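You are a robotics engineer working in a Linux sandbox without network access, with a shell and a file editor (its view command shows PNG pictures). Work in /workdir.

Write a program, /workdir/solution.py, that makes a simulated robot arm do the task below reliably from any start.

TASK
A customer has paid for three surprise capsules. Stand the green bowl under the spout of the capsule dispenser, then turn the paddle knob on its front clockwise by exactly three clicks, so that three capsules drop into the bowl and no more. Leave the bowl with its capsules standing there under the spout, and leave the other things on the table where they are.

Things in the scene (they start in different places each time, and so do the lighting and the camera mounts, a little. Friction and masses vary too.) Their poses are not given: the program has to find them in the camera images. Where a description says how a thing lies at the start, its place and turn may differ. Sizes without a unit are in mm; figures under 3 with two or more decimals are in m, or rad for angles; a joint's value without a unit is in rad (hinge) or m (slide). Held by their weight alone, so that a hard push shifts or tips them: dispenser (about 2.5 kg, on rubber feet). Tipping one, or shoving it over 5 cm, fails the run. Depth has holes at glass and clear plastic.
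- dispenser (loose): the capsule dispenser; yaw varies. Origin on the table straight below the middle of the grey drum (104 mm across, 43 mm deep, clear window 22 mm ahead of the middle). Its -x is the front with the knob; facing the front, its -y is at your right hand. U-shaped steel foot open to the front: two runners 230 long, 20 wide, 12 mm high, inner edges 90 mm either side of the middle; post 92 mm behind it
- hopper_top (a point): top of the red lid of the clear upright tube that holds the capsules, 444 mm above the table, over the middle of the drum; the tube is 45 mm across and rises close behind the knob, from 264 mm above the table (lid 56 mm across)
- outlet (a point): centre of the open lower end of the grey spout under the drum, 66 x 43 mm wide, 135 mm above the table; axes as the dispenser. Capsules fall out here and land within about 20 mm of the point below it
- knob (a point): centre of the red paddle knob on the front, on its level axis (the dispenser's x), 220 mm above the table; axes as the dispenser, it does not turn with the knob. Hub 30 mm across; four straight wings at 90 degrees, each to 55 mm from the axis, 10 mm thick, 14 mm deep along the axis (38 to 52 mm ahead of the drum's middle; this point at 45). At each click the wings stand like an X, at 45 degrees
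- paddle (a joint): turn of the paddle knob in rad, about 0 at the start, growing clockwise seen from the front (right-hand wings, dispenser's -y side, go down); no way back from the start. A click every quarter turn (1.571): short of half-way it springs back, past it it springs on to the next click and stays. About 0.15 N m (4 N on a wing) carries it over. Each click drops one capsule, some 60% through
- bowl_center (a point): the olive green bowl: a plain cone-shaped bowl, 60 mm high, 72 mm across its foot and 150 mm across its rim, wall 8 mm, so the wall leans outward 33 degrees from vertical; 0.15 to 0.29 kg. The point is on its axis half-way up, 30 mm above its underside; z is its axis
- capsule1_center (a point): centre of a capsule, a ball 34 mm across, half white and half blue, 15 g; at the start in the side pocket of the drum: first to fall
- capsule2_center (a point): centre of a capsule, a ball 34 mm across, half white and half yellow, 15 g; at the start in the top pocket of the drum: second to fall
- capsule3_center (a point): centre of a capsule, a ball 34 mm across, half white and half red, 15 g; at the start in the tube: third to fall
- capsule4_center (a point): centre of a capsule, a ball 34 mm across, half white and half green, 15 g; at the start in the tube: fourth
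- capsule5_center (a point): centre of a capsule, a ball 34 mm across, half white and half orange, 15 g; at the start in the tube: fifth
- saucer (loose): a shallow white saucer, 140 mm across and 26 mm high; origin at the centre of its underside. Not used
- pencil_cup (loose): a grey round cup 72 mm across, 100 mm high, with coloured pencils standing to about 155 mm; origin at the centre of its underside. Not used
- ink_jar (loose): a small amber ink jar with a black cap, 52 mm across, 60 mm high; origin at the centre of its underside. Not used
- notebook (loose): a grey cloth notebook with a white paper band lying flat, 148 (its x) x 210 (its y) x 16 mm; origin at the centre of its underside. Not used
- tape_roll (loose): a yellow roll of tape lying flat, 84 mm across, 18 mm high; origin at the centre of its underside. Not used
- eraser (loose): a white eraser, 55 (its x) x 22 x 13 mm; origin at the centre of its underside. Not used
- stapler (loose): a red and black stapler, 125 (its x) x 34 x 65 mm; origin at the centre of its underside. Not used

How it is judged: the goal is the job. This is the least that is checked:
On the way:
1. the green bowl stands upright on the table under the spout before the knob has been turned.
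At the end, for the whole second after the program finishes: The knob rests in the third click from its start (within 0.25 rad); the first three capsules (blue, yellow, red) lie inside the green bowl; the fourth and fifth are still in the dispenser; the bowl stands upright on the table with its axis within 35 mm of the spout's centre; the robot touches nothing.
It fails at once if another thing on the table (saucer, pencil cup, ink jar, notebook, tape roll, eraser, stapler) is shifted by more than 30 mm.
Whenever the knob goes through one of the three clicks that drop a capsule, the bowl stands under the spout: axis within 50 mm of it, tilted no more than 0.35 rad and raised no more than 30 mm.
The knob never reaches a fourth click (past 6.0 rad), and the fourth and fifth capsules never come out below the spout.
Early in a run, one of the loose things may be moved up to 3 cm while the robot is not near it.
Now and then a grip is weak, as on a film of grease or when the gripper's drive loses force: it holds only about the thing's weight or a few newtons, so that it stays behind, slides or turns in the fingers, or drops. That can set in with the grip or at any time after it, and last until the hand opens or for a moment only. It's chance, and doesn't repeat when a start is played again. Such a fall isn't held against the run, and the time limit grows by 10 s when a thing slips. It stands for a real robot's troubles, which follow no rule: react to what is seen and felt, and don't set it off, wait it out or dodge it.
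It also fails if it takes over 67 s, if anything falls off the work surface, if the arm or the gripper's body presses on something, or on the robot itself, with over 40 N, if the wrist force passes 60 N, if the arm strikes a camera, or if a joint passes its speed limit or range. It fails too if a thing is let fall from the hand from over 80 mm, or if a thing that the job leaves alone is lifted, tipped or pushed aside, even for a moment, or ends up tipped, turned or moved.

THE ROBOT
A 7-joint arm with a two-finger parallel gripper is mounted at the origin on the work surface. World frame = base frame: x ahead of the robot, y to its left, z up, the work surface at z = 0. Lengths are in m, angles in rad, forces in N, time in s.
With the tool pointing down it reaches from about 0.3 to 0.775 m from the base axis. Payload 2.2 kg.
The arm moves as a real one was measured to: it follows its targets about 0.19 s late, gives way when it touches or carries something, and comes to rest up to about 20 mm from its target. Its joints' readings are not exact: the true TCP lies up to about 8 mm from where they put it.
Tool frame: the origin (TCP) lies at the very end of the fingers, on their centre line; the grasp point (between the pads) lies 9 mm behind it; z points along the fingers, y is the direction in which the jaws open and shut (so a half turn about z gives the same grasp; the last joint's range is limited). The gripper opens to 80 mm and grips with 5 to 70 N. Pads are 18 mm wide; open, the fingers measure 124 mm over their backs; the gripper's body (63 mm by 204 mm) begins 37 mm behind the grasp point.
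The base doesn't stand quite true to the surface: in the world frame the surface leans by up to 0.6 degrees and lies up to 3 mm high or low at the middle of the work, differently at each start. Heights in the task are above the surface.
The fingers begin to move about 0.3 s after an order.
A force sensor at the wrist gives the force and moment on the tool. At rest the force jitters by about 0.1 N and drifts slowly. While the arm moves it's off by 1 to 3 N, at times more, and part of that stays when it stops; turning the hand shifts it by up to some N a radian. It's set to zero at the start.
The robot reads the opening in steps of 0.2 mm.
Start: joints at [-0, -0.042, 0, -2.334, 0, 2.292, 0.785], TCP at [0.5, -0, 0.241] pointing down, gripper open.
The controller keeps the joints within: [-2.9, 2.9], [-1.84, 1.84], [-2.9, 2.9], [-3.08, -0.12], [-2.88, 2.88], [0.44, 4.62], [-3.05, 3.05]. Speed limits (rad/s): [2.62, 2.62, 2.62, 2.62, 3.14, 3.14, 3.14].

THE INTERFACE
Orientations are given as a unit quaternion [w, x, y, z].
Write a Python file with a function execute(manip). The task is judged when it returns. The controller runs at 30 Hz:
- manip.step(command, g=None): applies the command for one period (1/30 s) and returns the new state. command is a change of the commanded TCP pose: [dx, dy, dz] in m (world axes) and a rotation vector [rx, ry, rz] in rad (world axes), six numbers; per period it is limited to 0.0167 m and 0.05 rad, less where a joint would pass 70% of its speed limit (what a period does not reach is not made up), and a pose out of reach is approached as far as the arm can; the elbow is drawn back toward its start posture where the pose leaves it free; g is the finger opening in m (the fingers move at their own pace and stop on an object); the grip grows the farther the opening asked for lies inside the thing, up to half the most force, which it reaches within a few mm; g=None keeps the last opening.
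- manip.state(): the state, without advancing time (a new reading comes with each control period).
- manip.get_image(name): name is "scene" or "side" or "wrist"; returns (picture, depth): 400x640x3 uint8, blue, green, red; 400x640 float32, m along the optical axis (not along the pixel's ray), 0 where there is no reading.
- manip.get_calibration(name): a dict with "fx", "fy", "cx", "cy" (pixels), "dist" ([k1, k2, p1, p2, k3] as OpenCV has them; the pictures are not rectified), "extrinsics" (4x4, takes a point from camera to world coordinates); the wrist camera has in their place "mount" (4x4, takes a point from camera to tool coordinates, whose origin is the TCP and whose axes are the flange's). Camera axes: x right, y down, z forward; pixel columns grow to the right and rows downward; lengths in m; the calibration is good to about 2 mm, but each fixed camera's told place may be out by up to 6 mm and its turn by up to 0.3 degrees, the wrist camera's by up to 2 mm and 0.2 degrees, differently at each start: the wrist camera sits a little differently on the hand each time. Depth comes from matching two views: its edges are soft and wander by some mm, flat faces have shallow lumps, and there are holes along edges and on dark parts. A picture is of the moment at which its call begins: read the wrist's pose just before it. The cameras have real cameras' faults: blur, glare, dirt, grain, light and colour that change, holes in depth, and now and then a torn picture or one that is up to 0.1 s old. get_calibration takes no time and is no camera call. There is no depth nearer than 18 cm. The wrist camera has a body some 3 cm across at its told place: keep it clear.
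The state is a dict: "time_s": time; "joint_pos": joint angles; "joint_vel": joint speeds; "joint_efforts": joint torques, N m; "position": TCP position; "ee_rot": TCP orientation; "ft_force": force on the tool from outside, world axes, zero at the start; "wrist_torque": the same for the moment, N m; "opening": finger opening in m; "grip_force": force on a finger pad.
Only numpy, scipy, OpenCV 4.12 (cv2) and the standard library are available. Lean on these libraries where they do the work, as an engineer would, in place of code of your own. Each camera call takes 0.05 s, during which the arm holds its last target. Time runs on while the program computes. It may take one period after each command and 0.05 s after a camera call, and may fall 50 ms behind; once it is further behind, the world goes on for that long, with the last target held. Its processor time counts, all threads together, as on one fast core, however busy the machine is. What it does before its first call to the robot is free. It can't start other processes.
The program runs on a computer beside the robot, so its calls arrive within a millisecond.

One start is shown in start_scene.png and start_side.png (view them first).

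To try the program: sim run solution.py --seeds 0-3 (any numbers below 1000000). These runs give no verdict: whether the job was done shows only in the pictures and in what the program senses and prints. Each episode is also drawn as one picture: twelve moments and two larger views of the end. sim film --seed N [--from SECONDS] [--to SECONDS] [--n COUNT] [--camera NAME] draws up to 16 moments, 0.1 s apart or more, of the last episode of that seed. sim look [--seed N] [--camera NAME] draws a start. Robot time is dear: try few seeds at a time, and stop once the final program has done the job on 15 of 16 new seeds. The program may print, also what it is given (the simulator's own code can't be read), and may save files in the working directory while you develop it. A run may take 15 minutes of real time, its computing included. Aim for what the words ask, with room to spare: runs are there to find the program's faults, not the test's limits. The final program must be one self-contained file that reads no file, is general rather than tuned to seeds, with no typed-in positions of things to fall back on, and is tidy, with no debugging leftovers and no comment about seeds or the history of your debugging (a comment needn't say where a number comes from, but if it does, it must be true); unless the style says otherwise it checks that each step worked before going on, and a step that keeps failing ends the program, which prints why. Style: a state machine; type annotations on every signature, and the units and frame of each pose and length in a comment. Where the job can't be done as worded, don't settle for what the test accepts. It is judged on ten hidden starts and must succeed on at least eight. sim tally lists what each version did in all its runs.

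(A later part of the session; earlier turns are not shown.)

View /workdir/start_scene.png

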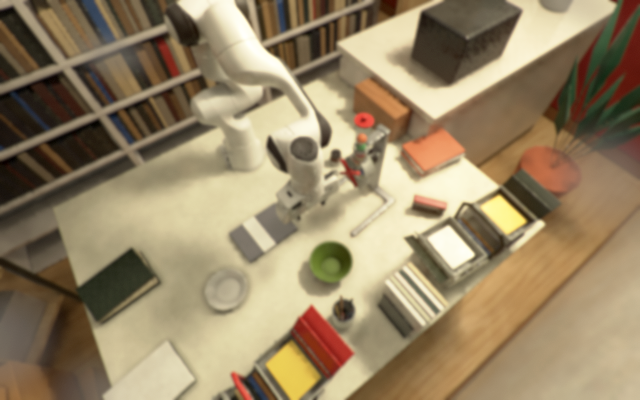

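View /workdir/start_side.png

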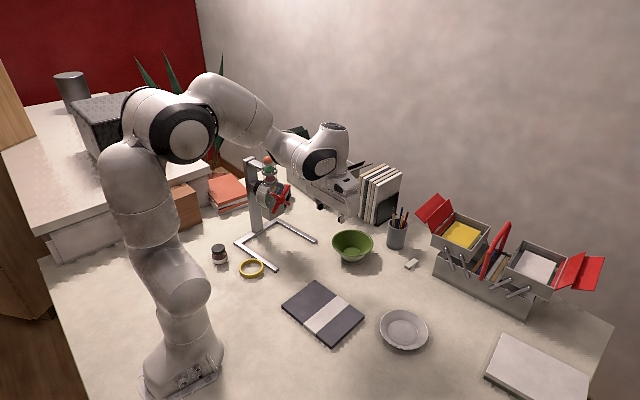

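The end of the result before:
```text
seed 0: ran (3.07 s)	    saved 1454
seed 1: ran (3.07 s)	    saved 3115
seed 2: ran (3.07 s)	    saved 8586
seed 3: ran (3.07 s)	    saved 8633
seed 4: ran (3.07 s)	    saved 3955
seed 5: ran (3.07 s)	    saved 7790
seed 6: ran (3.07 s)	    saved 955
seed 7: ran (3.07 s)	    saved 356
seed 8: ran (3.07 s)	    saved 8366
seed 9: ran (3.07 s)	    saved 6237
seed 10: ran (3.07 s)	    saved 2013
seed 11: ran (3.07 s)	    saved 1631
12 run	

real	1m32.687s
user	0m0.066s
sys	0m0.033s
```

```bash
cd /workdir/dev; i=0; for k in 1454 3115 8586 8633 3955 7790 0955 0356 8366 6237 2013 1631; do mv data/s1_$k.pkl data/v$i.pkl; i=$((i+1)); done
cat > common.py <<'E'
import pickle,numpy as np,cv2
from scipy.spatial.transform import Rotation as R
np.set_printoptions(precision=4,suppress=True,linewidth=200)
def cloud(rec):
    (im,d),c,s=rec
    K=np.array([[c['fx'],0,c['cx']],[0,c['fy'],c['cy']],[0,0,1]])
    uv=np.mgrid[0:400,0:640][::-1].reshape(2,-1).T.astype('f4')
    r=cv2.undistortPoints(uv[:,None],K,c['dist']).reshape(400,640,2)
    P=np.dstack([r*d[...,None],d])
    if 'mount' in c:
        T=np.eye(4);T[:3,:3]=R.from_quat(s['ee_rot'],scalar_first=True).as_matrix();T[:3,3]=s['position'];T=T@c['mount']
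    else:T=c['extrinsics']
    return P@T[:3,:3].T+T[:3,3],im,d>0
def top(cl,res=.002,zmax=.5):
    W=int(1.1/res);H=int(.9/res)
    img=np.zeros((H,W,3),'u1')
    P=np.vstack([p[v] for p,i,v in cl]);C=np.vstack([i[v] for p,i,v in cl])
    m=P[:,2]<zmax;P=P[m];C=C[m]
    o=np.argsort(P[:,2]);P=P[o];C=C[o]
    r=((1.0-P[:,0])/res).astype(int);c=((.55-P[:,1])/res).astype(int)
    m=(r>=0)&(r<H-1)&(c>=0)&(c<W-1)
    for a in (1,0):
      for b in (1,0): img[r[m]+a,c[m]+b]=C[m]
    for x in np.arange(.2,1,.1): cv2.putText(img,f'{x:.1f}',(0,int((1-x)/res)),0,.35,(0,255,255))
    for y in np.arange(-.5,.6,.1): cv2.putText(img,f'{y:.1f}',(int((.55-y)/res),H-3),0,.35,(0,255,255))
    return img
E
python3 -c "
from common import *
T=[];Wr=[]
for i in range(12):
    o=pickle.load(open(f'data/v{i}.pkl','rb'))
    T.append(top([cloud(o[1][n]) for n in ('scene','side')],zmax=.3))
    Wr.append(o[1]['wrist'][0][0])
cv2.imwrite('../m.png',np.vstack([np.hstack(T[i:i+4]) for i in (0,4,8)]))
cv2.imwrite('../m2.png',np.vstack([np.hstack(Wr[i:i+3]) for i in (0,3,6,9)]))
"
```

View /workdir/m.png

View /workdir/m2.png

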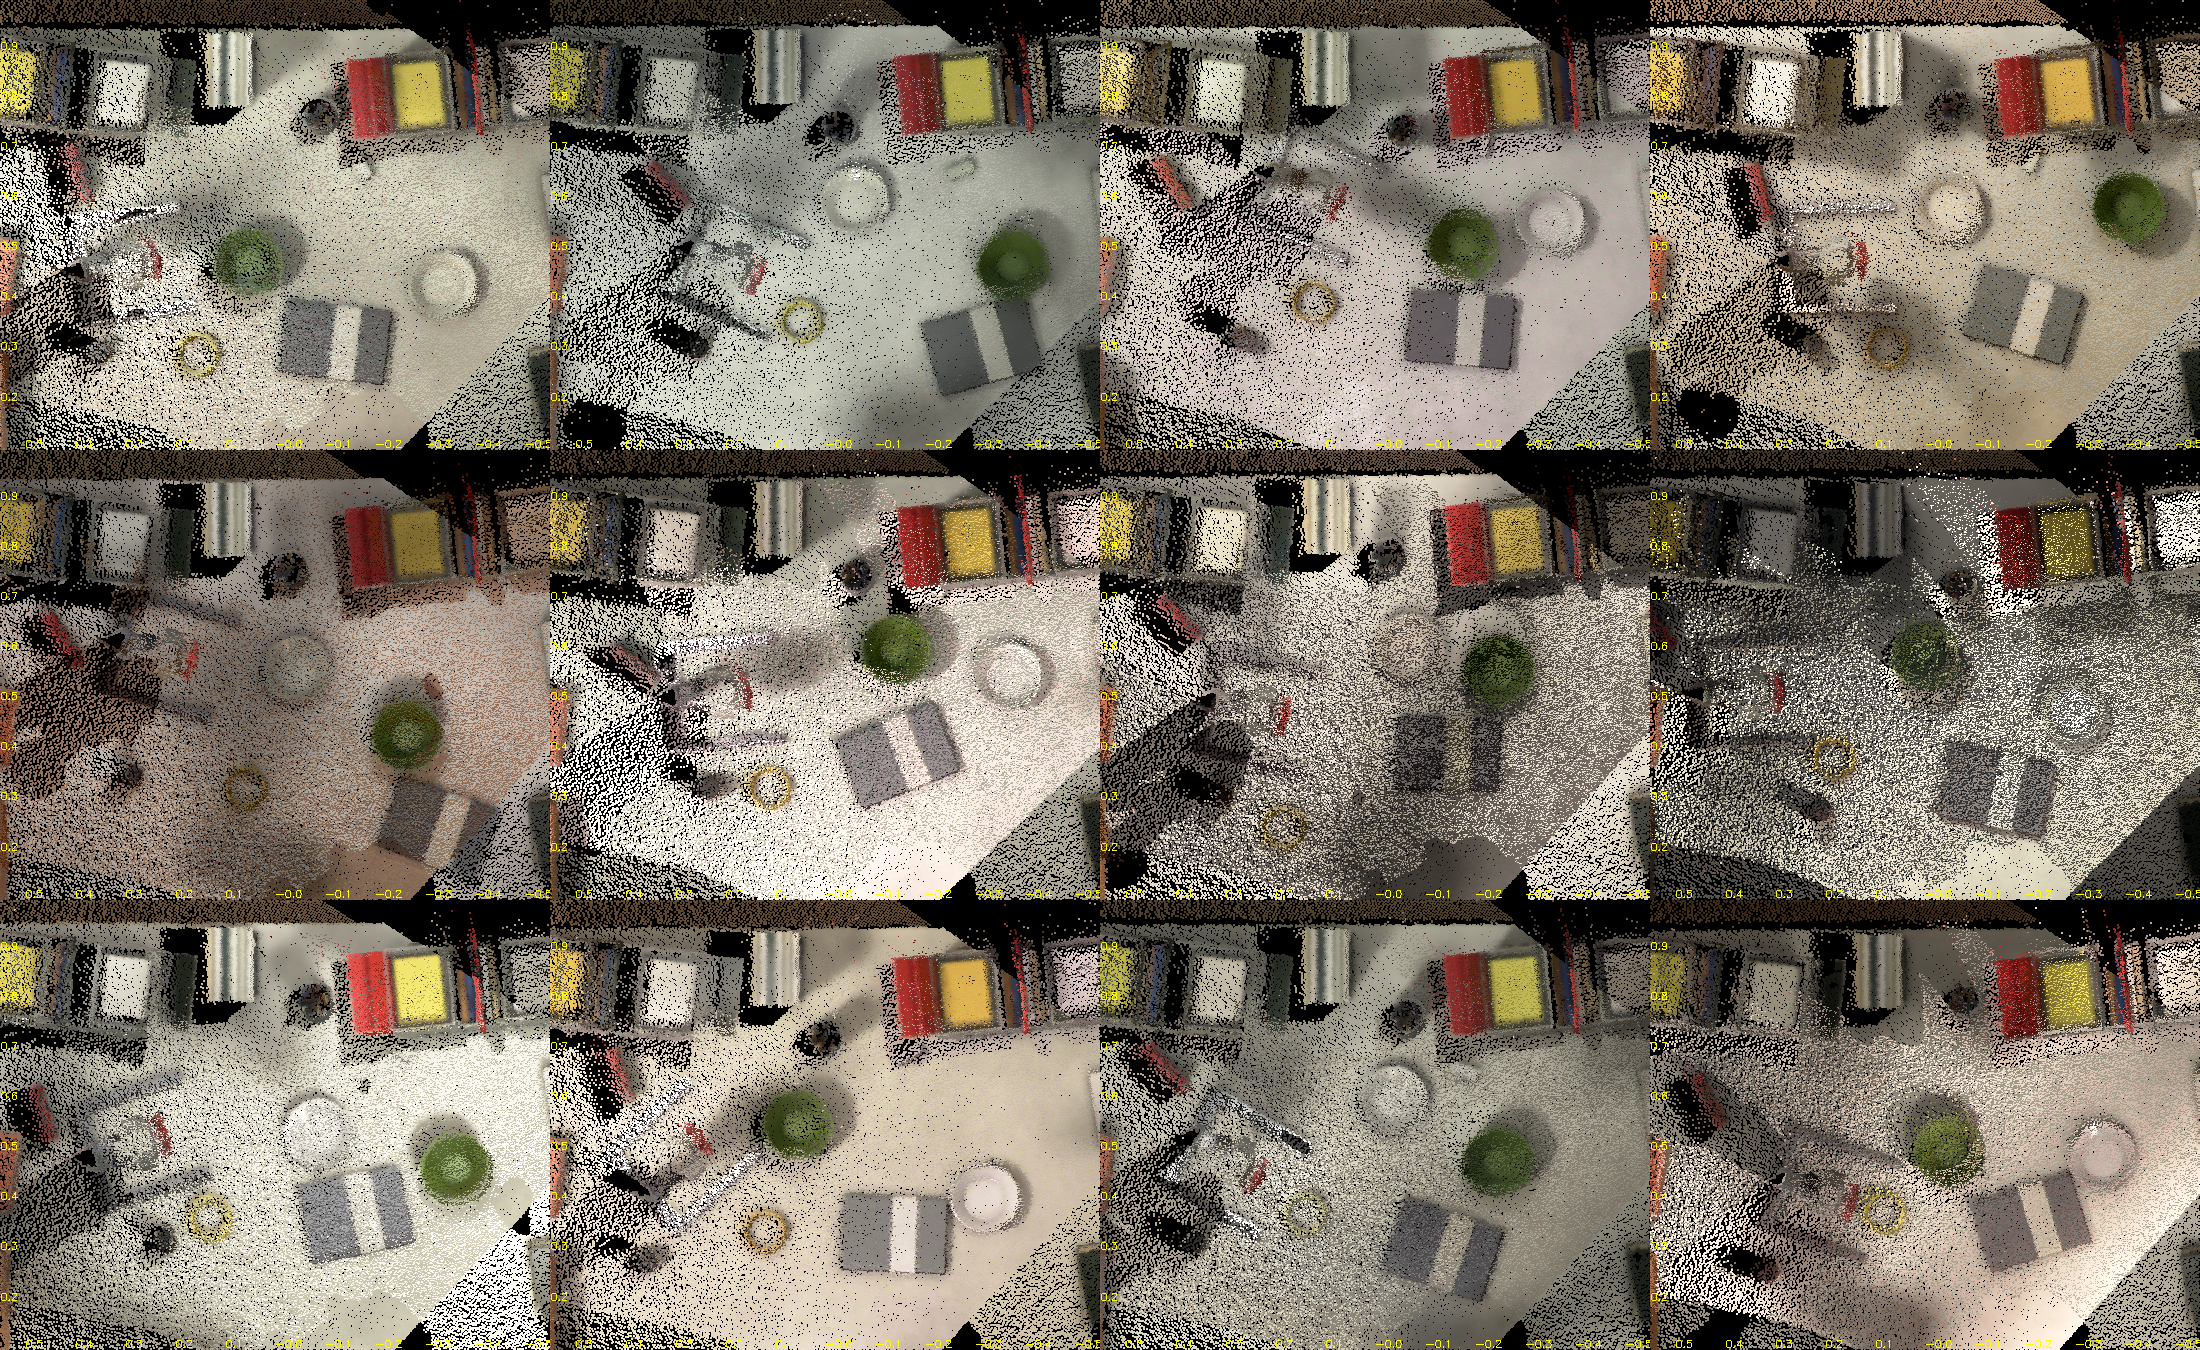

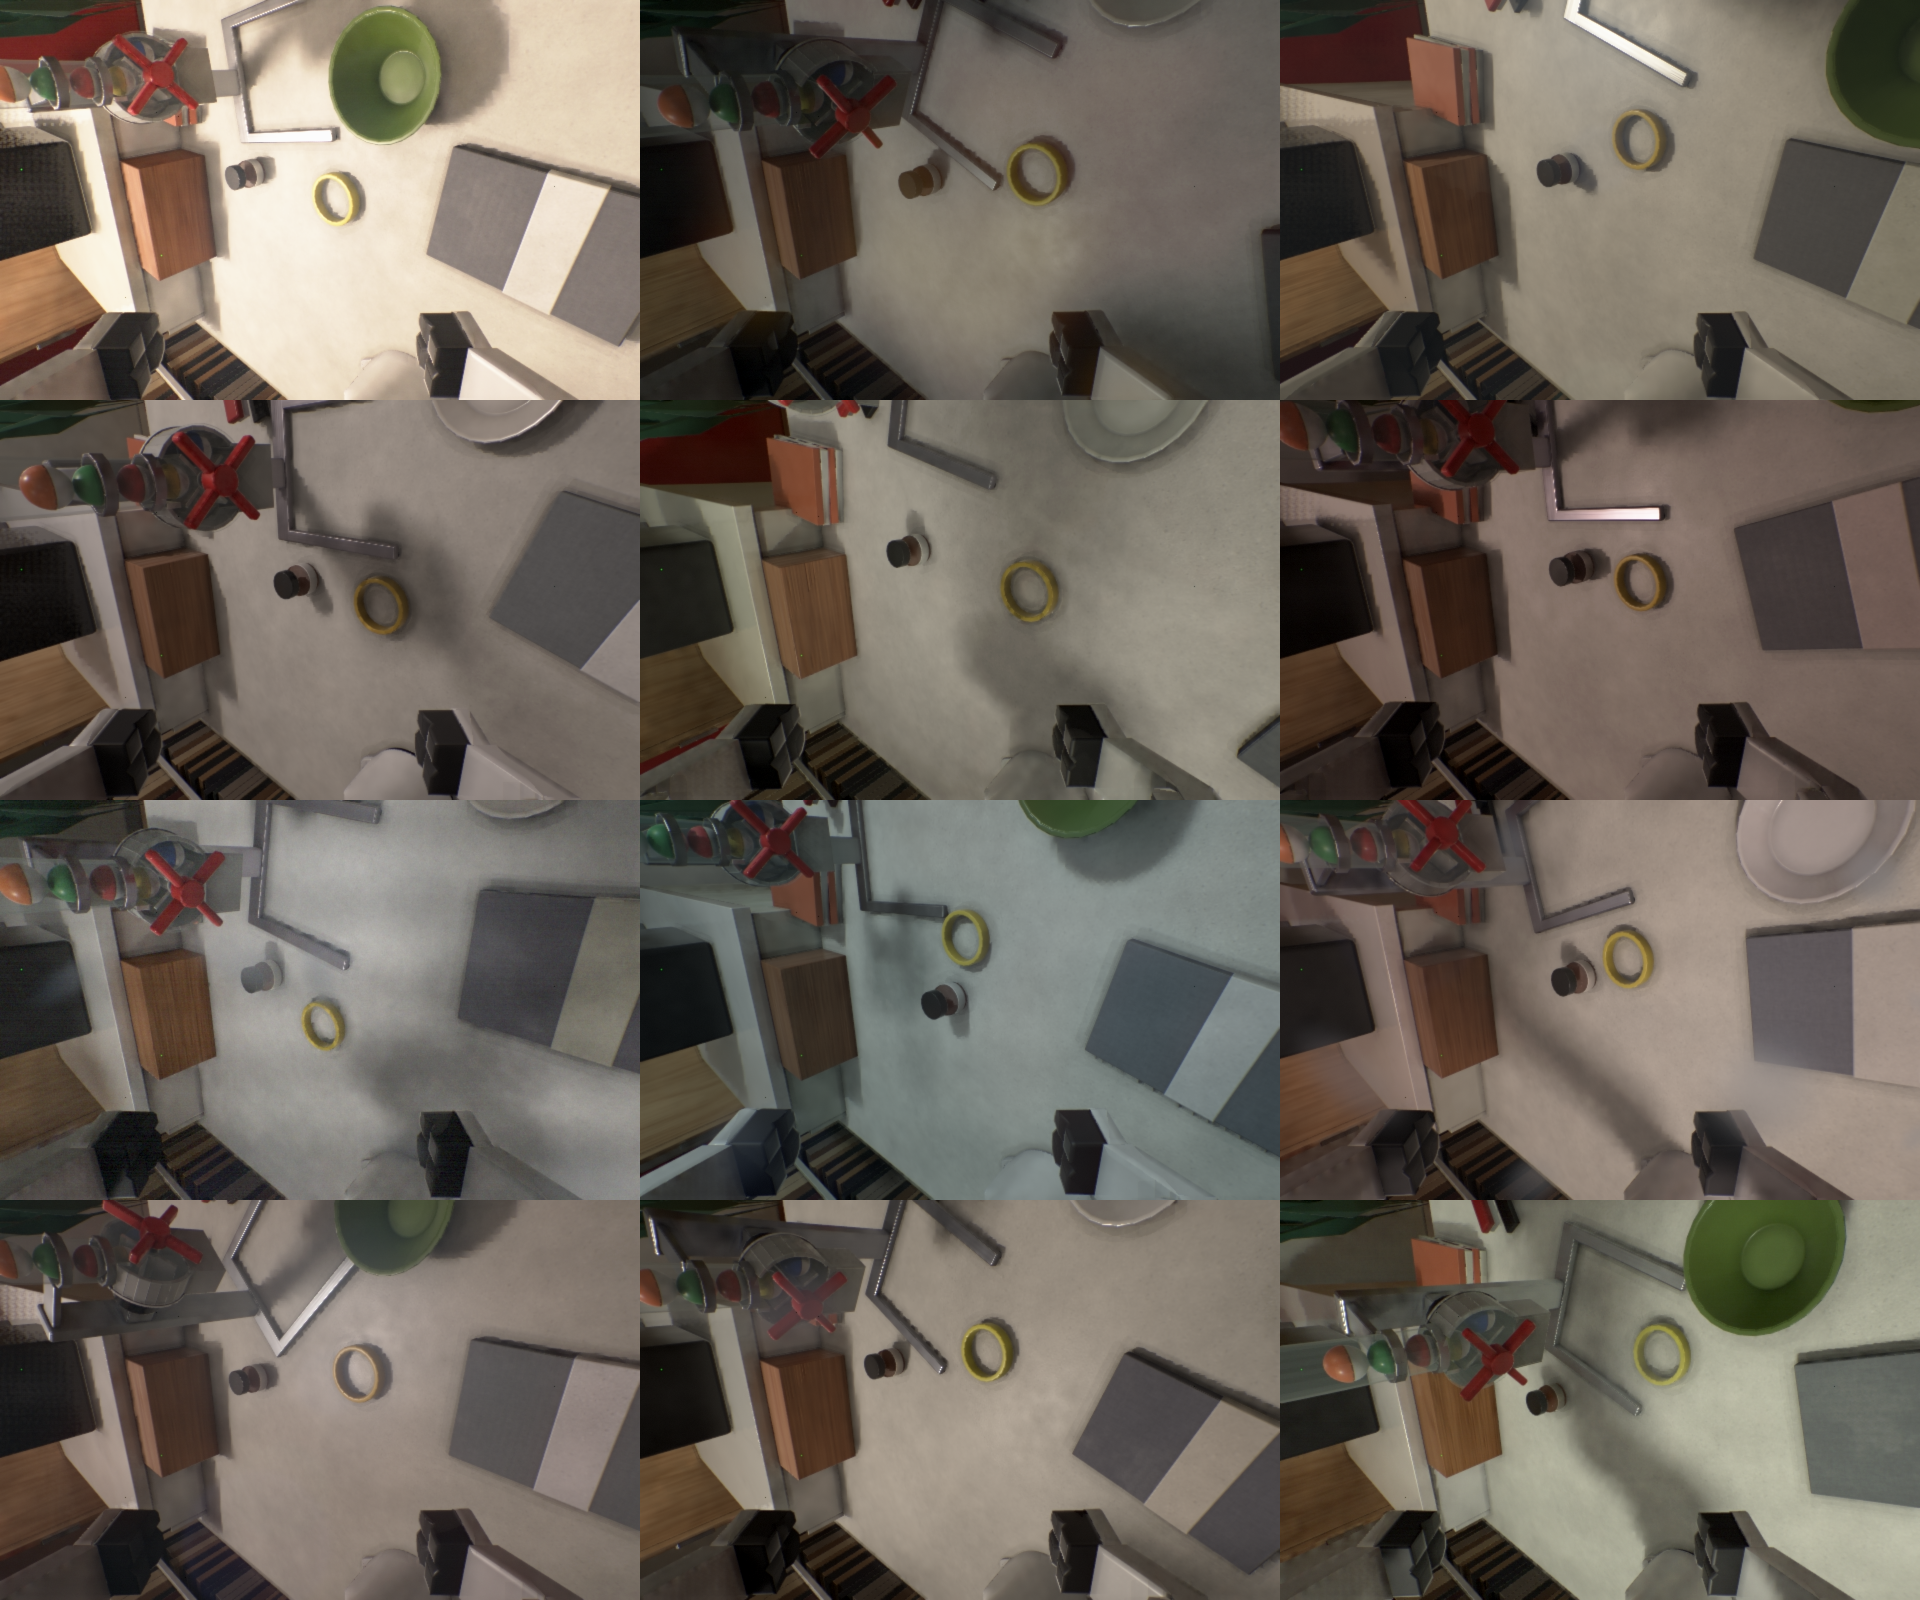

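```bash
cd /workdir/dev; cat > kin.py <<'E'
from common import *
DH=[(0,.333,0),(0,0,-np.pi/2),(0,.316,np.pi/2),(.0825,0,np.pi/2),(-.0825,.384,-np.pi/2),(0,0,np.pi/2),(.088,0,np.pi/2)]
Q0=np.array([0,-.042,0,-2.334,0,2.292,.785])
def fk(q,L=.107+.1124):
    T=np.eye(4);F=[]
    for (a,d,al),t in zip(DH,q):
        c,s,ca,sa=np.cos(t),np.sin(t),np.cos(al),np.sin(al)
        T=T@np.array([[c,-s,0,a],[s*ca,c*ca,-sa,-d*sa],[s*sa,c*sa,ca,d*ca],[0,0,0,1]]);F.append(T)
    E=np.eye(4);E[:3,:3]=R.from_rotvec([0,0,-np.pi/4]).as_matrix();E[2,3]=L
    T=T@E
    J=np.array([np.r_[np.cross(f[:3,2],T[:3,3]-f[:3,3]),f[:3,2]] for f in F]).T
    return T,J,F
def ik(p,Rm,q=Q0,n=200,w=np.ones(7)):
    q=q.copy()
    for i in range(n):
        T,J,_=fk(q)
        e=np.r_[p-T[:3,3],R.from_matrix(Rm@T[:3,:3].T).as_rotvec()]
        Ji=J.T@np.linalg.inv(J@J.T+1e-5*np.eye(6))
        dq=Ji@e+.2*(np.eye(7)-Ji@J)@(w*(Q0-q))
        q+=dq*min(1,.15/np.abs(dq).max())
    return q,np.linalg.norm(e)
if __name__=='__main__':
    for i in range(2):
        s=pickle.load(open(f'data/v{i}.pkl','rb'))[1]['wrist'][2]
        T=fk(s['joint_pos'])[0]
        print(T[:3,3]-s['position'],(R.from_matrix(T[:3,:3]).inv()*R.from_quat(s['ee_rot'],scalar_first=True)).as_rotvec(),s['joint_pos'],ik(T[:3,3],T[:3,:3])[0])
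    for x,y in((.4,.15),(.4,.33),(.62,.13),(.62,.33),(.5,.25)):
      for yaw in (50,90,130):
        f=np.array([np.cos(np.radians(yaw)),np.sin(np.radians(yaw)),0]);up=np.array([0,0,1.])
        q=Q0
        for tilt in (30,50,70,84):
            t=np.radians(tilt);z=f*np.sin(t)-up*np.cos(t);xx=f*np.cos(t)+up*np.sin(t)
            q,e=ik(np.array([x,y,.22])-.033*f,np.c_[xx,np.cross(z,xx),z],q,80)
        F=fk(q)[2]
        print(x,y,yaw,q.round(2),round(e,4),'wrist',F[5][:3,3].round(2),'elbow',F[3][:3,3].round(2))
E
python3 kin.py
cat > geo.py <<'E'
from common import *
from scipy.optimize import least_squares
import sys
for i,(x,y,yaw) in {3:(.475,.17,90),0:(.475,.285,100),6:(.48,.225,75),10:(.46,.285,62)}.items():
    o=pickle.load(open(f'data/v{i}.pkl','rb'))[1]
    rows=[]
    for n in ('wrist','scene','side'):
        P,im,v=cloud(o[n]);P=P[v];C=im[v]
        Q=(P-[x,y,0])@R.from_euler('z',yaw,degrees=True).as_matrix()
        m=(abs(Q[:,0])<.18)&(abs(Q[:,1])<.15)&(Q[:,2]<.47)&(Q[:,2]>-.02)
        Q=Q[m];C=C[m]
        img=np.full((500,1080,3),255,'u1')
        def put(u,v,c,s):
            for a in range(s):
              for b in range(s): img[np.clip(v.astype(int)+a,0,499),np.clip(u.astype(int)+b,0,1079)]=c
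        s=1 if n=='wrist' else 2
        put(180+Q[:,0]*1e3,470-Q[:,2]*1e3,C//2,s);put(520-Q[:,1]*1e3,470-Q[:,2]*1e3,C//2,s)
        k=Q[:,2]>.007
        put(880+Q[k,0]*1e3,250-Q[k,1]*1e3,cv2.applyColorMap((Q[k,2]*550).clip(0,255).astype('u1'),cv2.COLORMAP_TURBO)[:,0],s)
        rows.append(img)
    cv2.imwrite(f'../g{i}.png',np.vstack(rows))
cv2.imwrite('../m.png',np.hstack([cv2.imread('../g3.png'),cv2.imread('../g10.png')]))
E
python3 geo.py; rm ../g*.png
```

View /workdir/m.png

```text
[-0.      0.0001 -0.0001] [0. 0. 0.] [-0.2155 -0.1562 -0.3299 -2.1732  0.5608  1.6027  0.1239] [-0.1662 -0.1593 -0.3763 -2.174   0.555   1.6067  0.1292]
[-0.      0.0001 -0.0001] [0. 0. 0.] [-0.2155 -0.1562 -0.3299 -2.1732  0.5608  1.6027  0.1239] [-0.1662 -0.1592 -0.3763 -2.1739  0.555   1.6066  0.1292]
0.4 0.15 50 [ 1.37 -1.43 -2.12 -3.07 -0.68  3.57 -0.58] 0.0 wrist [0.17 0.01 0.23] elbow [ 0.   -0.33  0.34]
0.4 0.15 90 [-0.27  0.16  0.02 -2.53  1.3   1.56 -1.92] 0.0 wrist [ 0.36 -0.09  0.32] elbow [ 0.13 -0.03  0.63]
0.4 0.15 130 [-0.7   0.6   0.64 -2.    0.64  1.38 -1.7 ] 0.0 wrist [ 0.52 -0.07  0.31] elbow [ 0.21 -0.11  0.56]
0.4 0.33 50 [ 0.22 -0.08  0.36 -2.83  2.81  2.03 -2.21] 0.0 wrist [0.23 0.15 0.33] elbow [0.04 0.04 0.65]
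0.4 0.33 90 [ 0.05  0.16  0.19 -2.53  1.73  1.79 -1.91] 0.0 wrist [0.36 0.09 0.32] elbow [0.13 0.02 0.63]
0.4 0.33 130 [-0.75  0.94  1.1  -2.03  0.54  1.85 -1.41] 0.0 wrist [0.5  0.1  0.29] elbow [ 0.25 -0.14  0.49]
0.62 0.13 50 [-0.05  0.29 -0.02 -2.32  2.08  1.96 -1.9 ] 0.0 wrist [ 0.43 -0.03  0.32] elbow [ 0.17 -0.01  0.61]
0.62 0.13 90 [-0.69  0.73  0.6  -1.79  1.07  1.77 -1.56] 0.0 wrist [ 0.56 -0.11  0.3 ] elbow [ 0.23 -0.13  0.52]
0.62 0.13 130 [-0.38  1.49  0.92 -0.51  0.32  0.96 -1.13] 0.0183 wrist [ 0.71 -0.12  0.27] elbow [ 0.32 -0.06  0.31]
0.62 0.33 50 [-0.09  0.83  0.39 -2.07 -0.72  4.22  0.75] 0.0 wrist [0.45 0.13 0.16] elbow [0.29 0.01 0.49]
0.62 0.33 90 [-0.89  1.54  1.39 -1.9   0.05  2.58 -0.95] 0.0 wrist [0.53 0.08 0.26] elbow [ 0.26 -0.19  0.33]
0.62 0.33 130 [-0.13  1.46  0.89 -0.58  0.44  1.24 -1.09] 0.0062 wrist [0.71 0.08 0.27] elbow [0.33 0.02 0.32]
0.5 0.25 50 [ 0.15  0.06  0.09 -2.65  2.43  2.01 -2.09] 0.0 wrist [0.33 0.08 0.33] elbow [0.1  0.02 0.64]
0.5 0.25 90 [-0.24  0.35  0.26 -2.25  1.48  1.74 -1.8 ] 0.0 wrist [0.45 0.01 0.32] elbow [ 0.18 -0.02  0.6 ]
0.5 0.25 130 [-0.61  0.98  0.87 -1.62  0.54  1.52 -1.4 ] 0.0 wrist [0.6  0.02 0.29] elbow [ 0.28 -0.12  0.47]
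```

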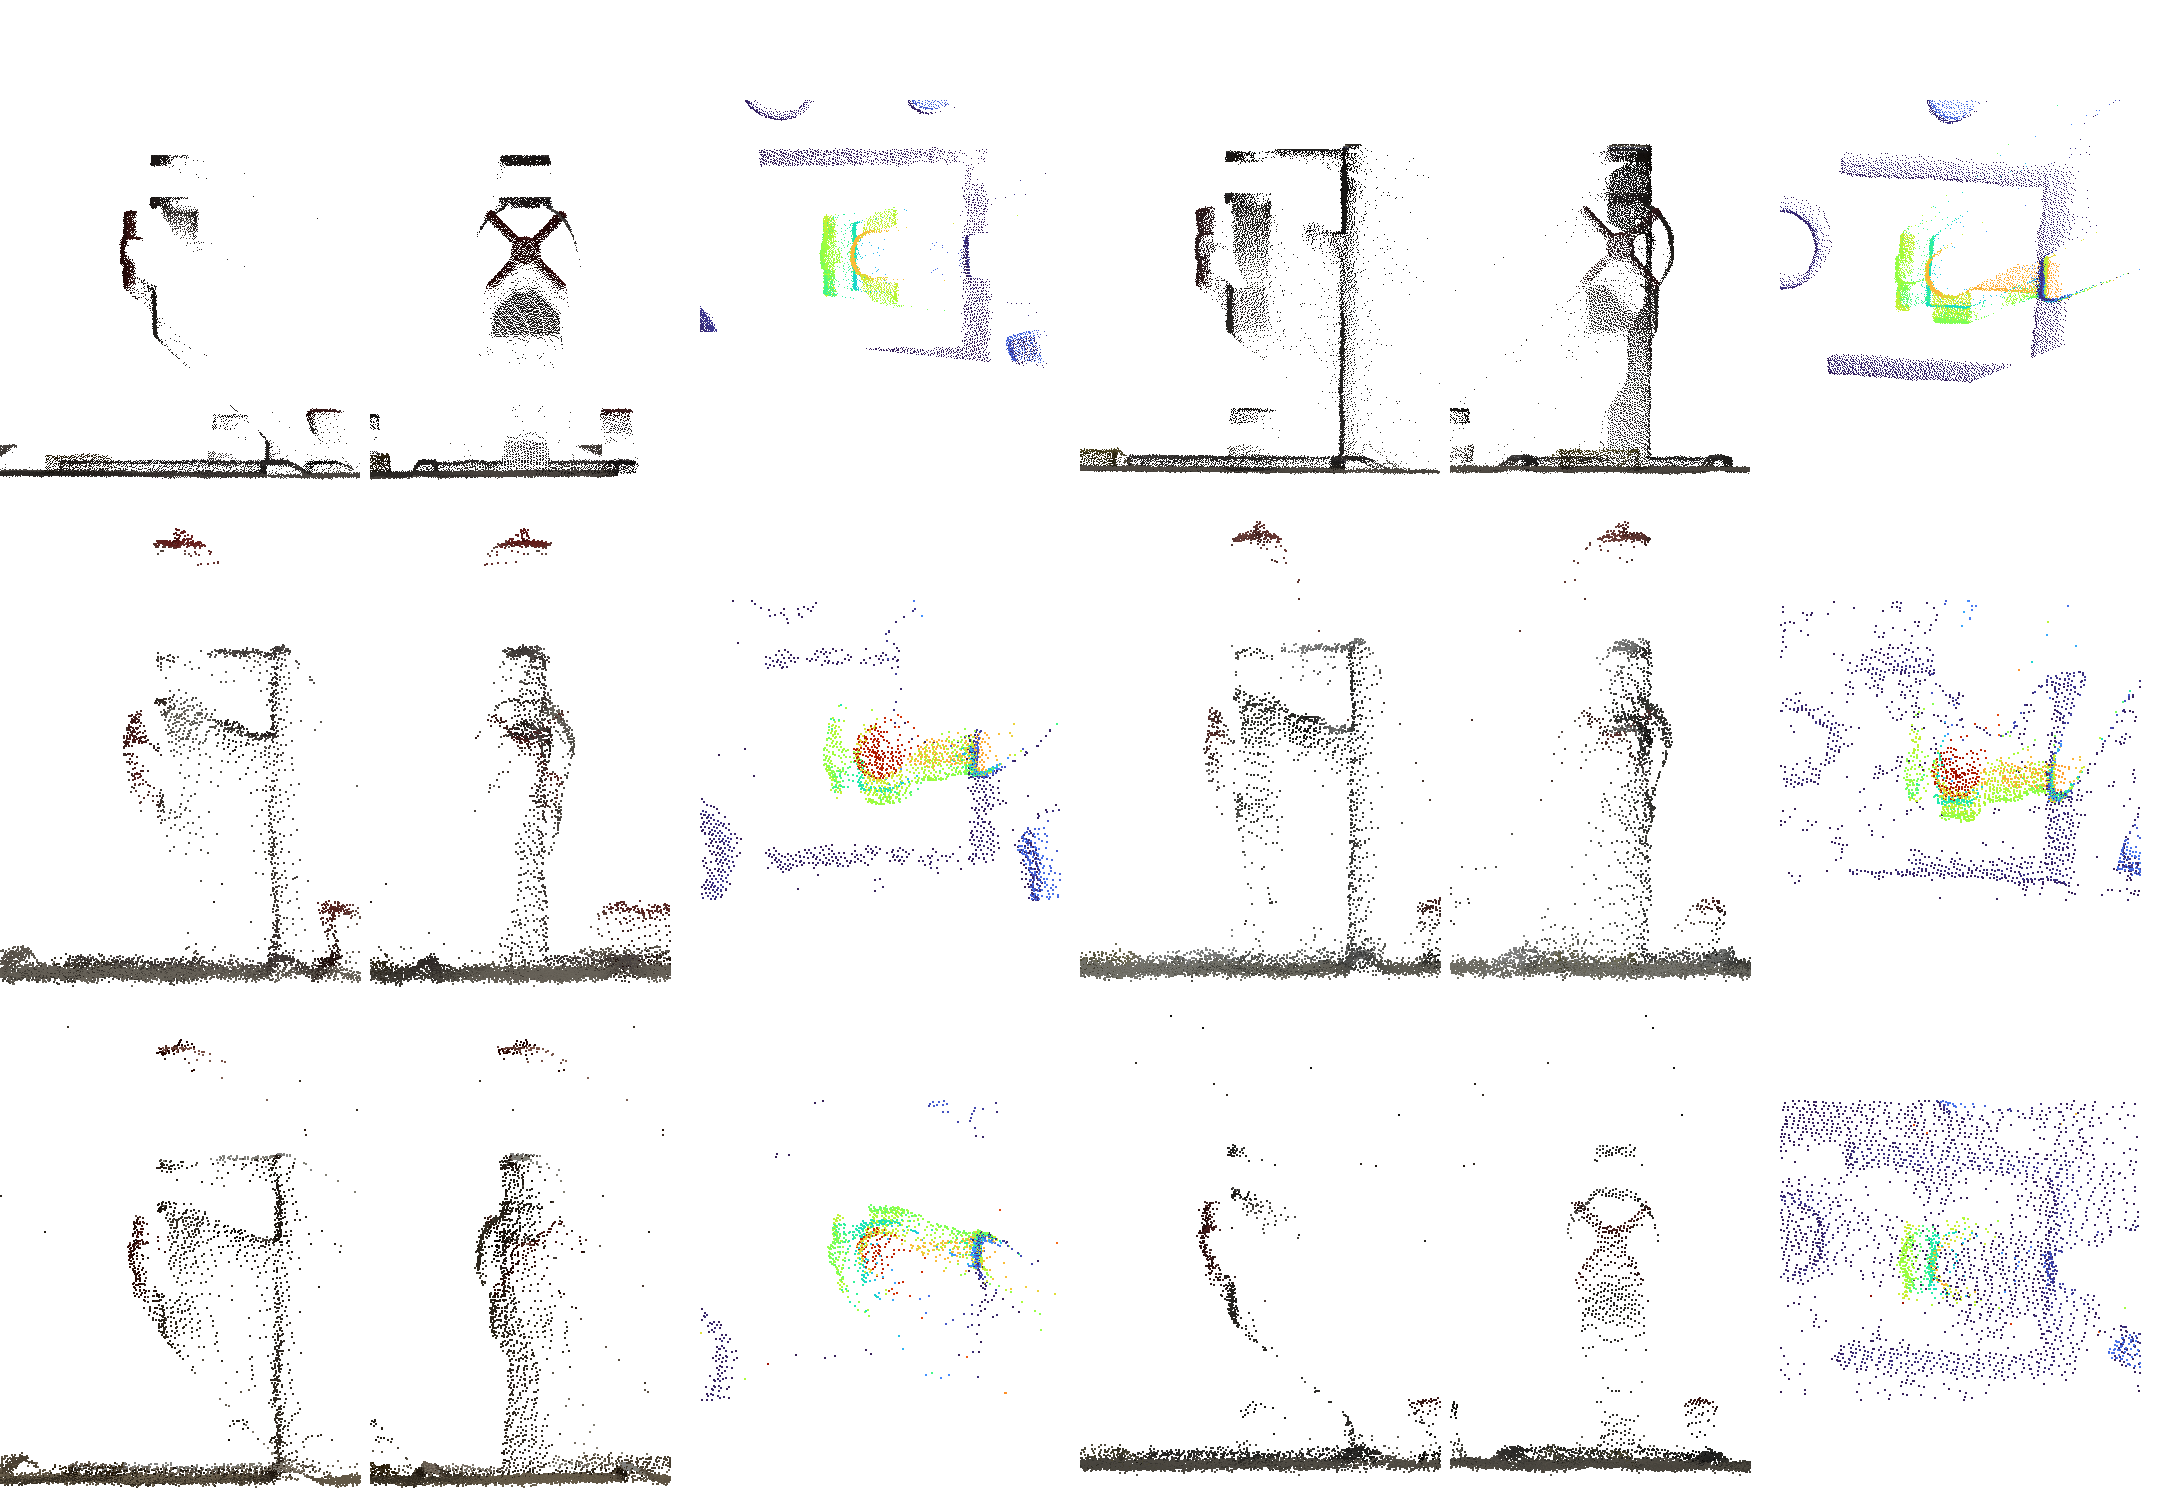

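```bash
cd /workdir/dev; cat > bw.py <<'E'
from common import *
from scipy.optimize import least_squares
tiles=[]
for i in range(12):
  o=pickle.load(open(f'data/v{i}.pkl','rb'))
  row=[]
  for n in ('scene','side'):
    P,im,v=cloud(o[1][n])
    reg=v&(P[...,0]>.25)&(P[...,0]<.75)&(abs(P[...,1])<.5)&(abs(P[...,2])<.012)
    wb=np.median(im[reg],0)
    f=cv2.blur(im,(3,3)).astype('f4')/wb.astype('f4')
    h=cv2.cvtColor(f,cv2.COLOR_BGR2HSV)
    m=v&(P[...,2]>.004)&(P[...,2]<.13)&(h[...,0]>62)&(h[...,0]<130)&(h[...,1]>.25)
    c=np.median(P[m],0);k=m&(np.linalg.norm(P-c,axis=2)<.09)
    print(i,n,wb,m.sum(),k.sum(),np.percentile(h[k],[5,50,95],axis=0).T.round(2).tolist(),c)
    t=im.copy();t[m]=(255,0,255);row.append(t[100:400,150:550])
  tiles.append(np.hstack(row))
cv2.imwrite('../m2.png',np.vstack([np.hstack(tiles[i:i+2]) for i in range(0,12,2)]))
rows=[]
for i,k in ((0,0),(0,1),(11,0)):
    o=pickle.load(open(f'data/v{i}.pkl','rb'))
    P,im,v=cloud(o[k]['wrist'])
    reg=v&(abs(P[...,2])<.012);T=P[reg]
    for t in (.006,.003,.002):
        co=np.linalg.lstsq(np.c_[T[:,:2],np.ones(len(T))],T[:,2],rcond=None)[0];T=T[abs(np.c_[T[:,:2],np.ones(len(T))]@co-T[:,2])<t]
    P[...,2]-=P[...,:2]@co[:2]+co[2];print(co)
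    h=cv2.cvtColor(im.astype('f4')/np.median(im[reg],0).astype('f4'),cv2.COLOR_BGR2HSV)
    m=v&(h[...,0]>62)&(h[...,0]<130)&(h[...,1]>.25)&(P[...,2]<.1);Q=P[m];W=Q[(Q[:,2]>.02)&(Q[:,2]<.05)]
    r=least_squares(lambda x:np.hypot(*(W[:,:2]-x[:2]).T)-x[2]-x[3]*W[:,2],[*Q[:,:2].mean(0),.03,.65],loss='cauchy',f_scale=.002).x;print(r)
    img=np.full((400,600,3),255,'u1')
    for g in range(0,100,10): img[:,g*6]=200; img[max(399-g*6,0)]=200
    img[np.clip(399-Q[:,2]*6e3,0,399).astype(int),np.clip(np.hypot(*(Q[:,:2]-r[:2]).T)*6e3,0,599).astype(int)]=0
    rows.append(img)
cv2.imwrite('../m.png',np.hstack(rows))
E
python3 bw.py
```

View /workdir/m.png

View /workdir/m2.png

```text
0 scene [179. 199. 201.] 476 103 [[80.08, 100.56, 128.66], [0.25, 0.29, 0.39], [0.19, 0.22, 0.23]] [0.6758 1.3269 0.0722]
0 side [141. 161. 172.] 1009 891 [[74.06, 80.43, 83.57], [0.32, 0.56, 0.83], [0.25, 0.45, 0.63]] [0.4997 0.0789 0.039 ]
1 scene [156. 168. 166.] 2014 1374 [[84.82, 88.28, 91.79], [0.31, 0.42, 0.5], [0.29, 0.38, 0.48]] [ 0.4815 -0.352   0.0404]
1 side [167. 184. 184.] 1595 1562 [[81.07, 82.67, 84.91], [0.34, 0.6, 0.81], [0.23, 0.38, 0.48]] [ 0.4923 -0.3684  0.0358]
2 scene [158. 174. 175.] 2186 574 [[67.21, 75.25, 82.56], [0.32, 0.54, 0.75], [0.28, 0.37, 0.56]] [ 0.5512 -0.1267  0.0454]
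2 side [171. 174. 188.] 1157 1141 [[77.3, 79.53, 82.82], [0.33, 0.62, 0.8], [0.22, 0.32, 0.53]] [ 0.5361 -0.1611  0.0379]
3 scene [157. 175. 181.] 2237 1560 [[80.35, 83.42, 85.72], [0.33, 0.54, 0.74], [0.28, 0.5, 0.59]] [ 0.5978 -0.3907  0.041 ]
3 side [119. 149. 166.] 1468 1298 [[73.04, 77.46, 81.45], [0.34, 0.74, 1.0], [0.21, 0.36, 0.6]] [ 0.6149 -0.3956  0.0356]
4 scene [151. 160. 168.] 2044 455 [[83.89, 86.8, 90.05], [0.26, 0.39, 0.63], [0.35, 0.58, 0.68]] [ 0.4807 -0.2124  0.0526]
4 side [ 85. 105. 134.] 1598 1587 [[65.23, 71.95, 77.93], [0.47, 0.78, 0.96], [0.32, 0.5, 0.61]] [ 0.4468 -0.2508  0.038 ]
5 scene [156. 172. 179.] 2354 1165 [[78.04, 83.62, 90.02], [0.34, 0.6, 0.8], [0.23, 0.4, 0.52]] [ 0.6079 -0.1183  0.0449]
5 side [225. 235. 248.] 1043 978 [[72.41, 75.92, 77.55], [0.33, 0.57, 0.84], [0.24, 0.41, 0.56]] [ 0.6252 -0.1233  0.0392]
6 scene [201. 218. 226.] 1473 1431 [[78.79, 82.78, 88.97], [0.3, 0.45, 0.53], [0.33, 0.39, 0.49]] [ 0.552  -0.2464  0.0377]
6 side [84. 91. 99.] 1255 1242 [[75.5, 79.38, 85.53], [0.37, 0.95, 1.0], [0.16, 0.25, 0.41]] [ 0.5781 -0.2341  0.0424]
7 scene [72. 80. 83.] 1792 494 [[97.06, 104.97, 111.58], [0.25, 0.27, 0.31], [0.47, 0.59, 0.68]] [ 0.5547 -0.0147  0.0447]
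7 side [208. 228. 235.] 756 694 [[66.28, 71.88, 78.12], [0.26, 0.39, 0.44], [0.36, 0.43, 0.68]] [0.6194 0.0268 0.0363]
8 scene [224. 236. 239.] 1948 1224 [[70.7, 77.6, 82.23], [0.26, 0.46, 0.57], [0.38, 0.55, 0.75]] [ 0.484  -0.333   0.0432]
8 side [164. 185. 188.] 1773 1771 [[79.8, 82.13, 84.51], [0.34, 0.48, 0.56], [0.43, 0.52, 0.59]] [ 0.4756 -0.3553  0.0349]
9 scene [172. 201. 214.] 1832 882 [[77.76, 82.75, 88.68], [0.3, 0.48, 0.68], [0.29, 0.42, 0.65]] [0.5785 0.0926 0.0449]
9 side [174. 188. 206.] 812 791 [[79.33, 83.69, 86.58], [0.32, 0.46, 0.54], [0.29, 0.39, 0.56]] [0.569  0.0783 0.0348]
10 scene [152. 168. 171.] 1901 1079 [[86.31, 89.41, 97.01], [0.3, 0.37, 0.46], [0.35, 0.5, 0.62]] [ 0.5005 -0.2193  0.0415]
10 side [110. 124. 132.] 1440 1427 [[85.82, 88.81, 93.33], [0.32, 0.48, 0.52], [0.27, 0.48, 0.59]] [ 0.4944 -0.2363  0.0384]
11 scene [121. 137. 144.] 1522 639 [[81.87, 84.26, 86.6], [0.32, 0.48, 0.59], [0.31, 0.52, 0.61]] [ 0.5272 -0.0075  0.0393]
11 side [176. 195. 218.] 980 964 [[70.01, 76.54, 81.35], [0.32, 0.45, 0.49], [0.5, 0.62, 0.72]] [ 0.5239 -0.0259  0.0382]
[0.0142 0.0027 0.0004]
[0.4824 0.0516 0.0262 0.6966]
[-0.0024 -0.0044  0.0037]
[0.4775 0.0456 0.0268 0.6785]
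[ 0.0184 -0.0119 -0.0084]
[ 0.5048 -0.0494  0.0266  0.6868]
```

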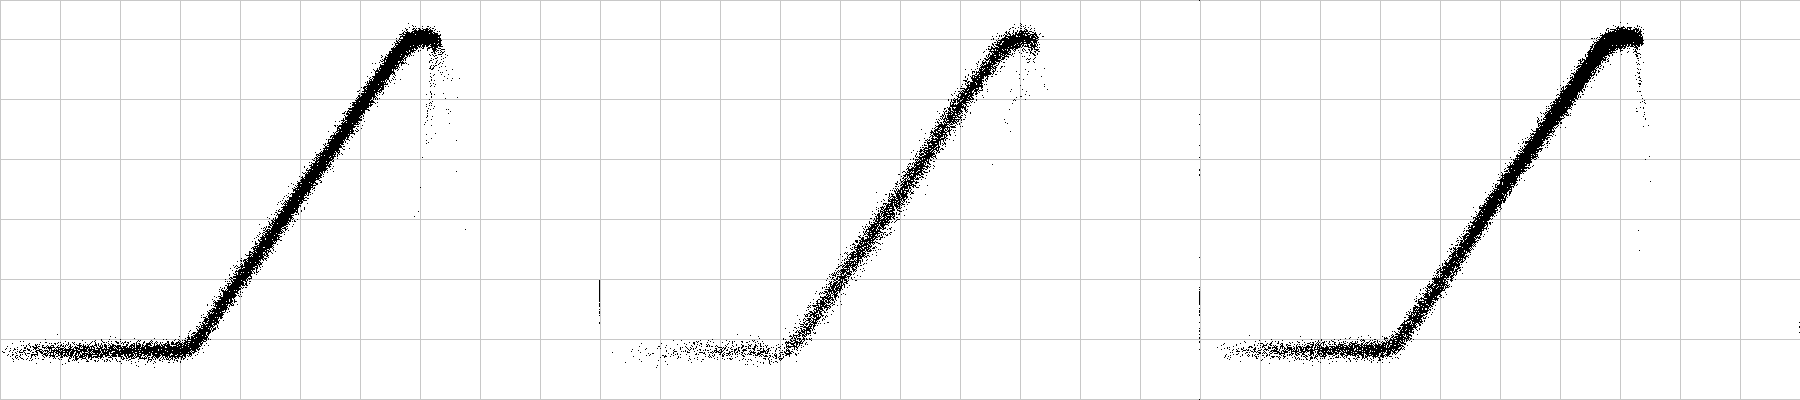

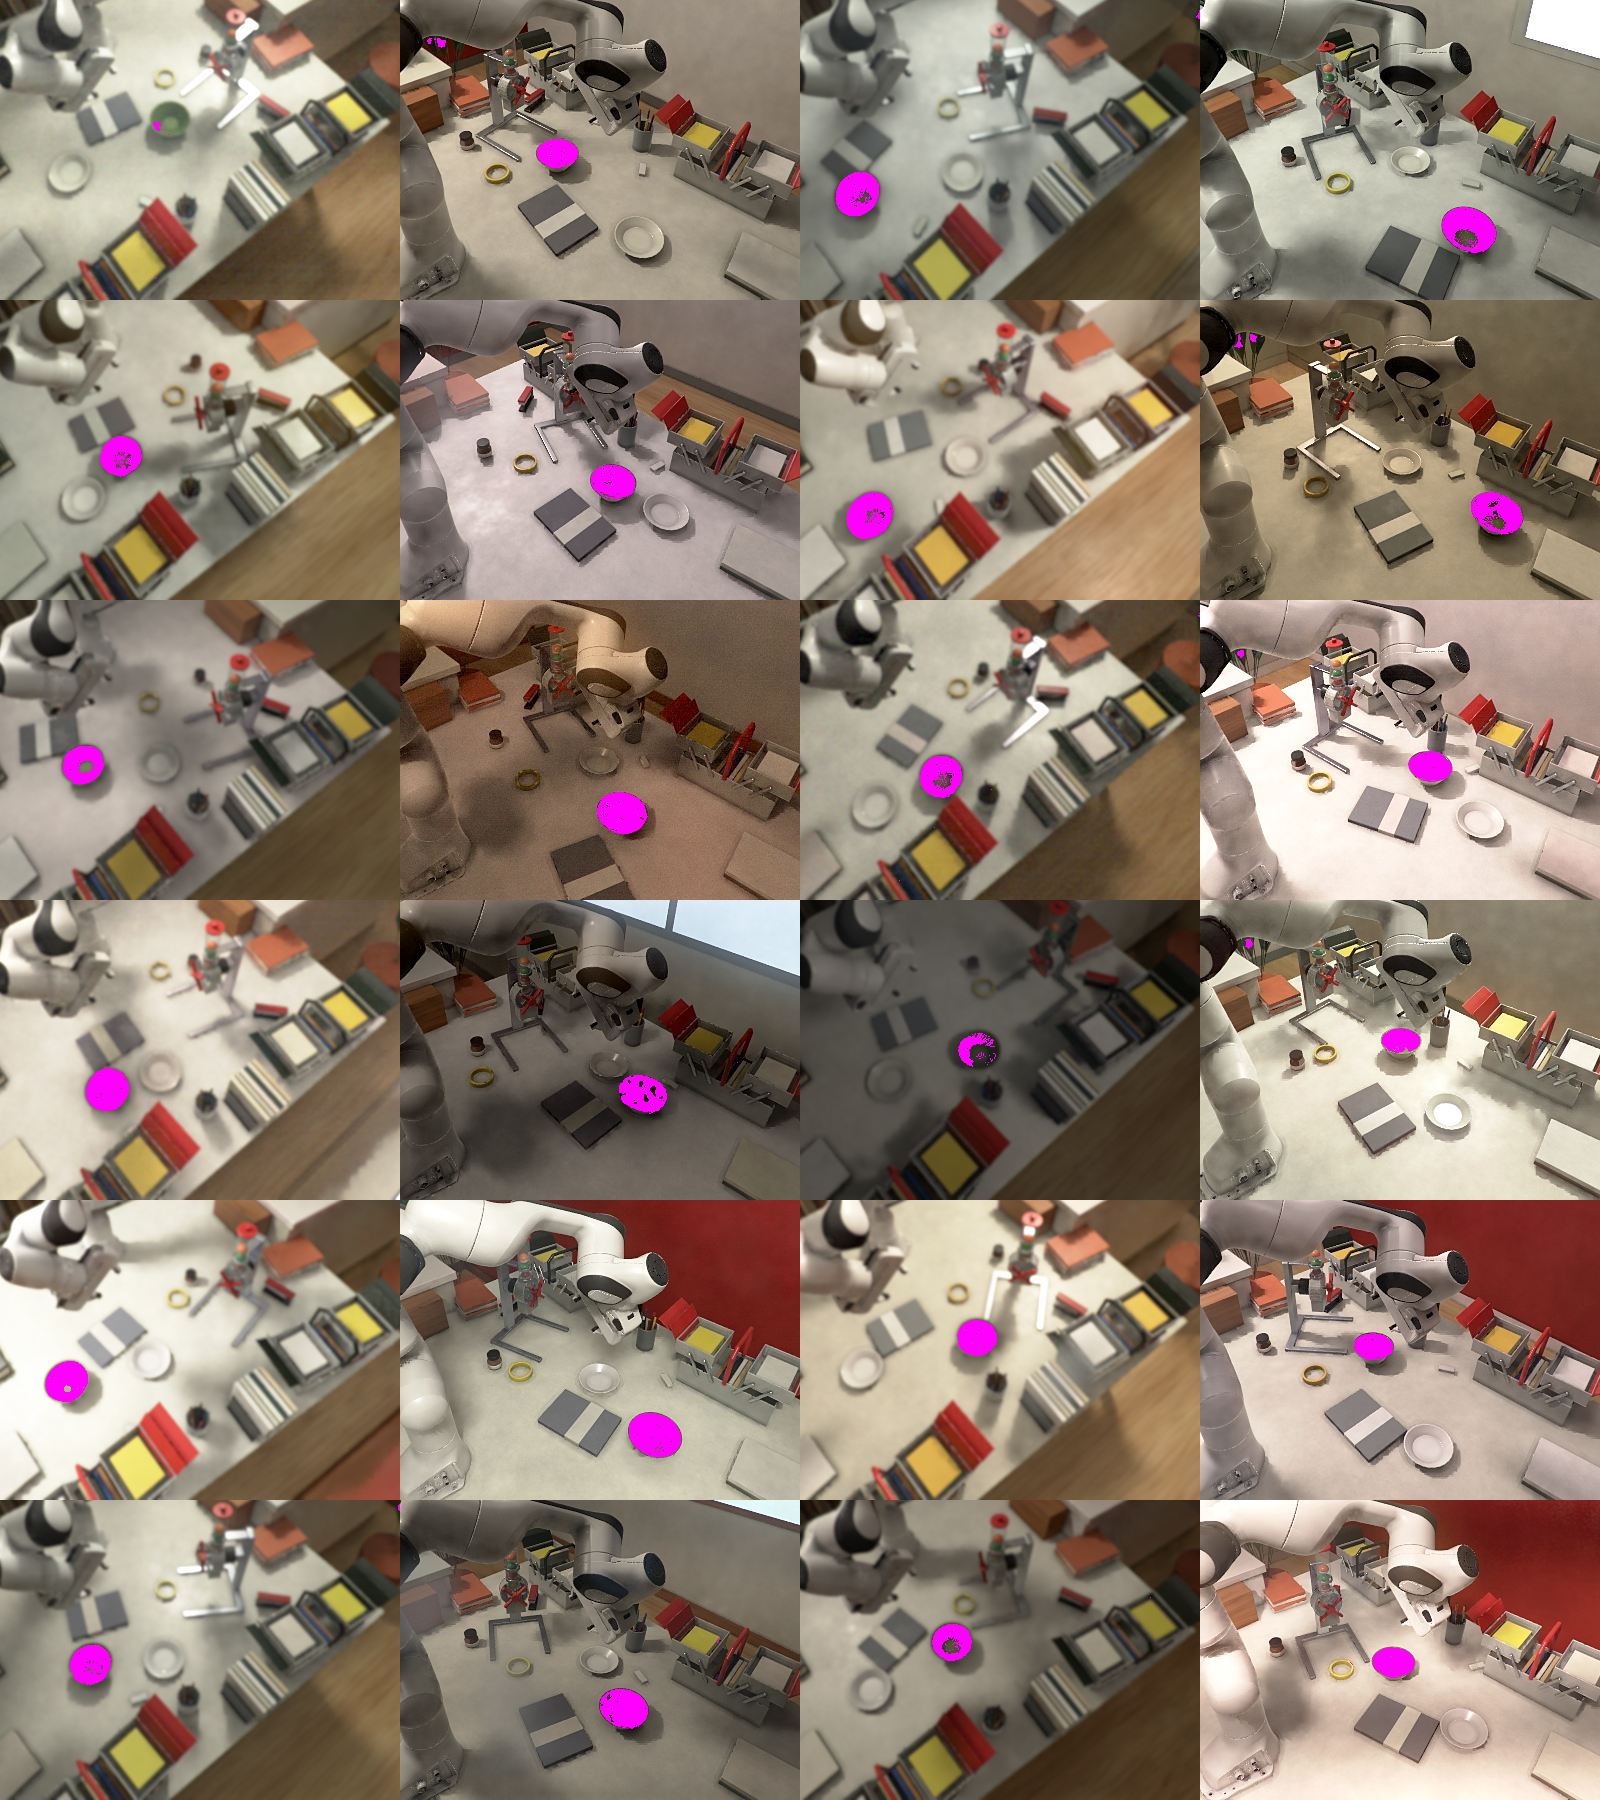

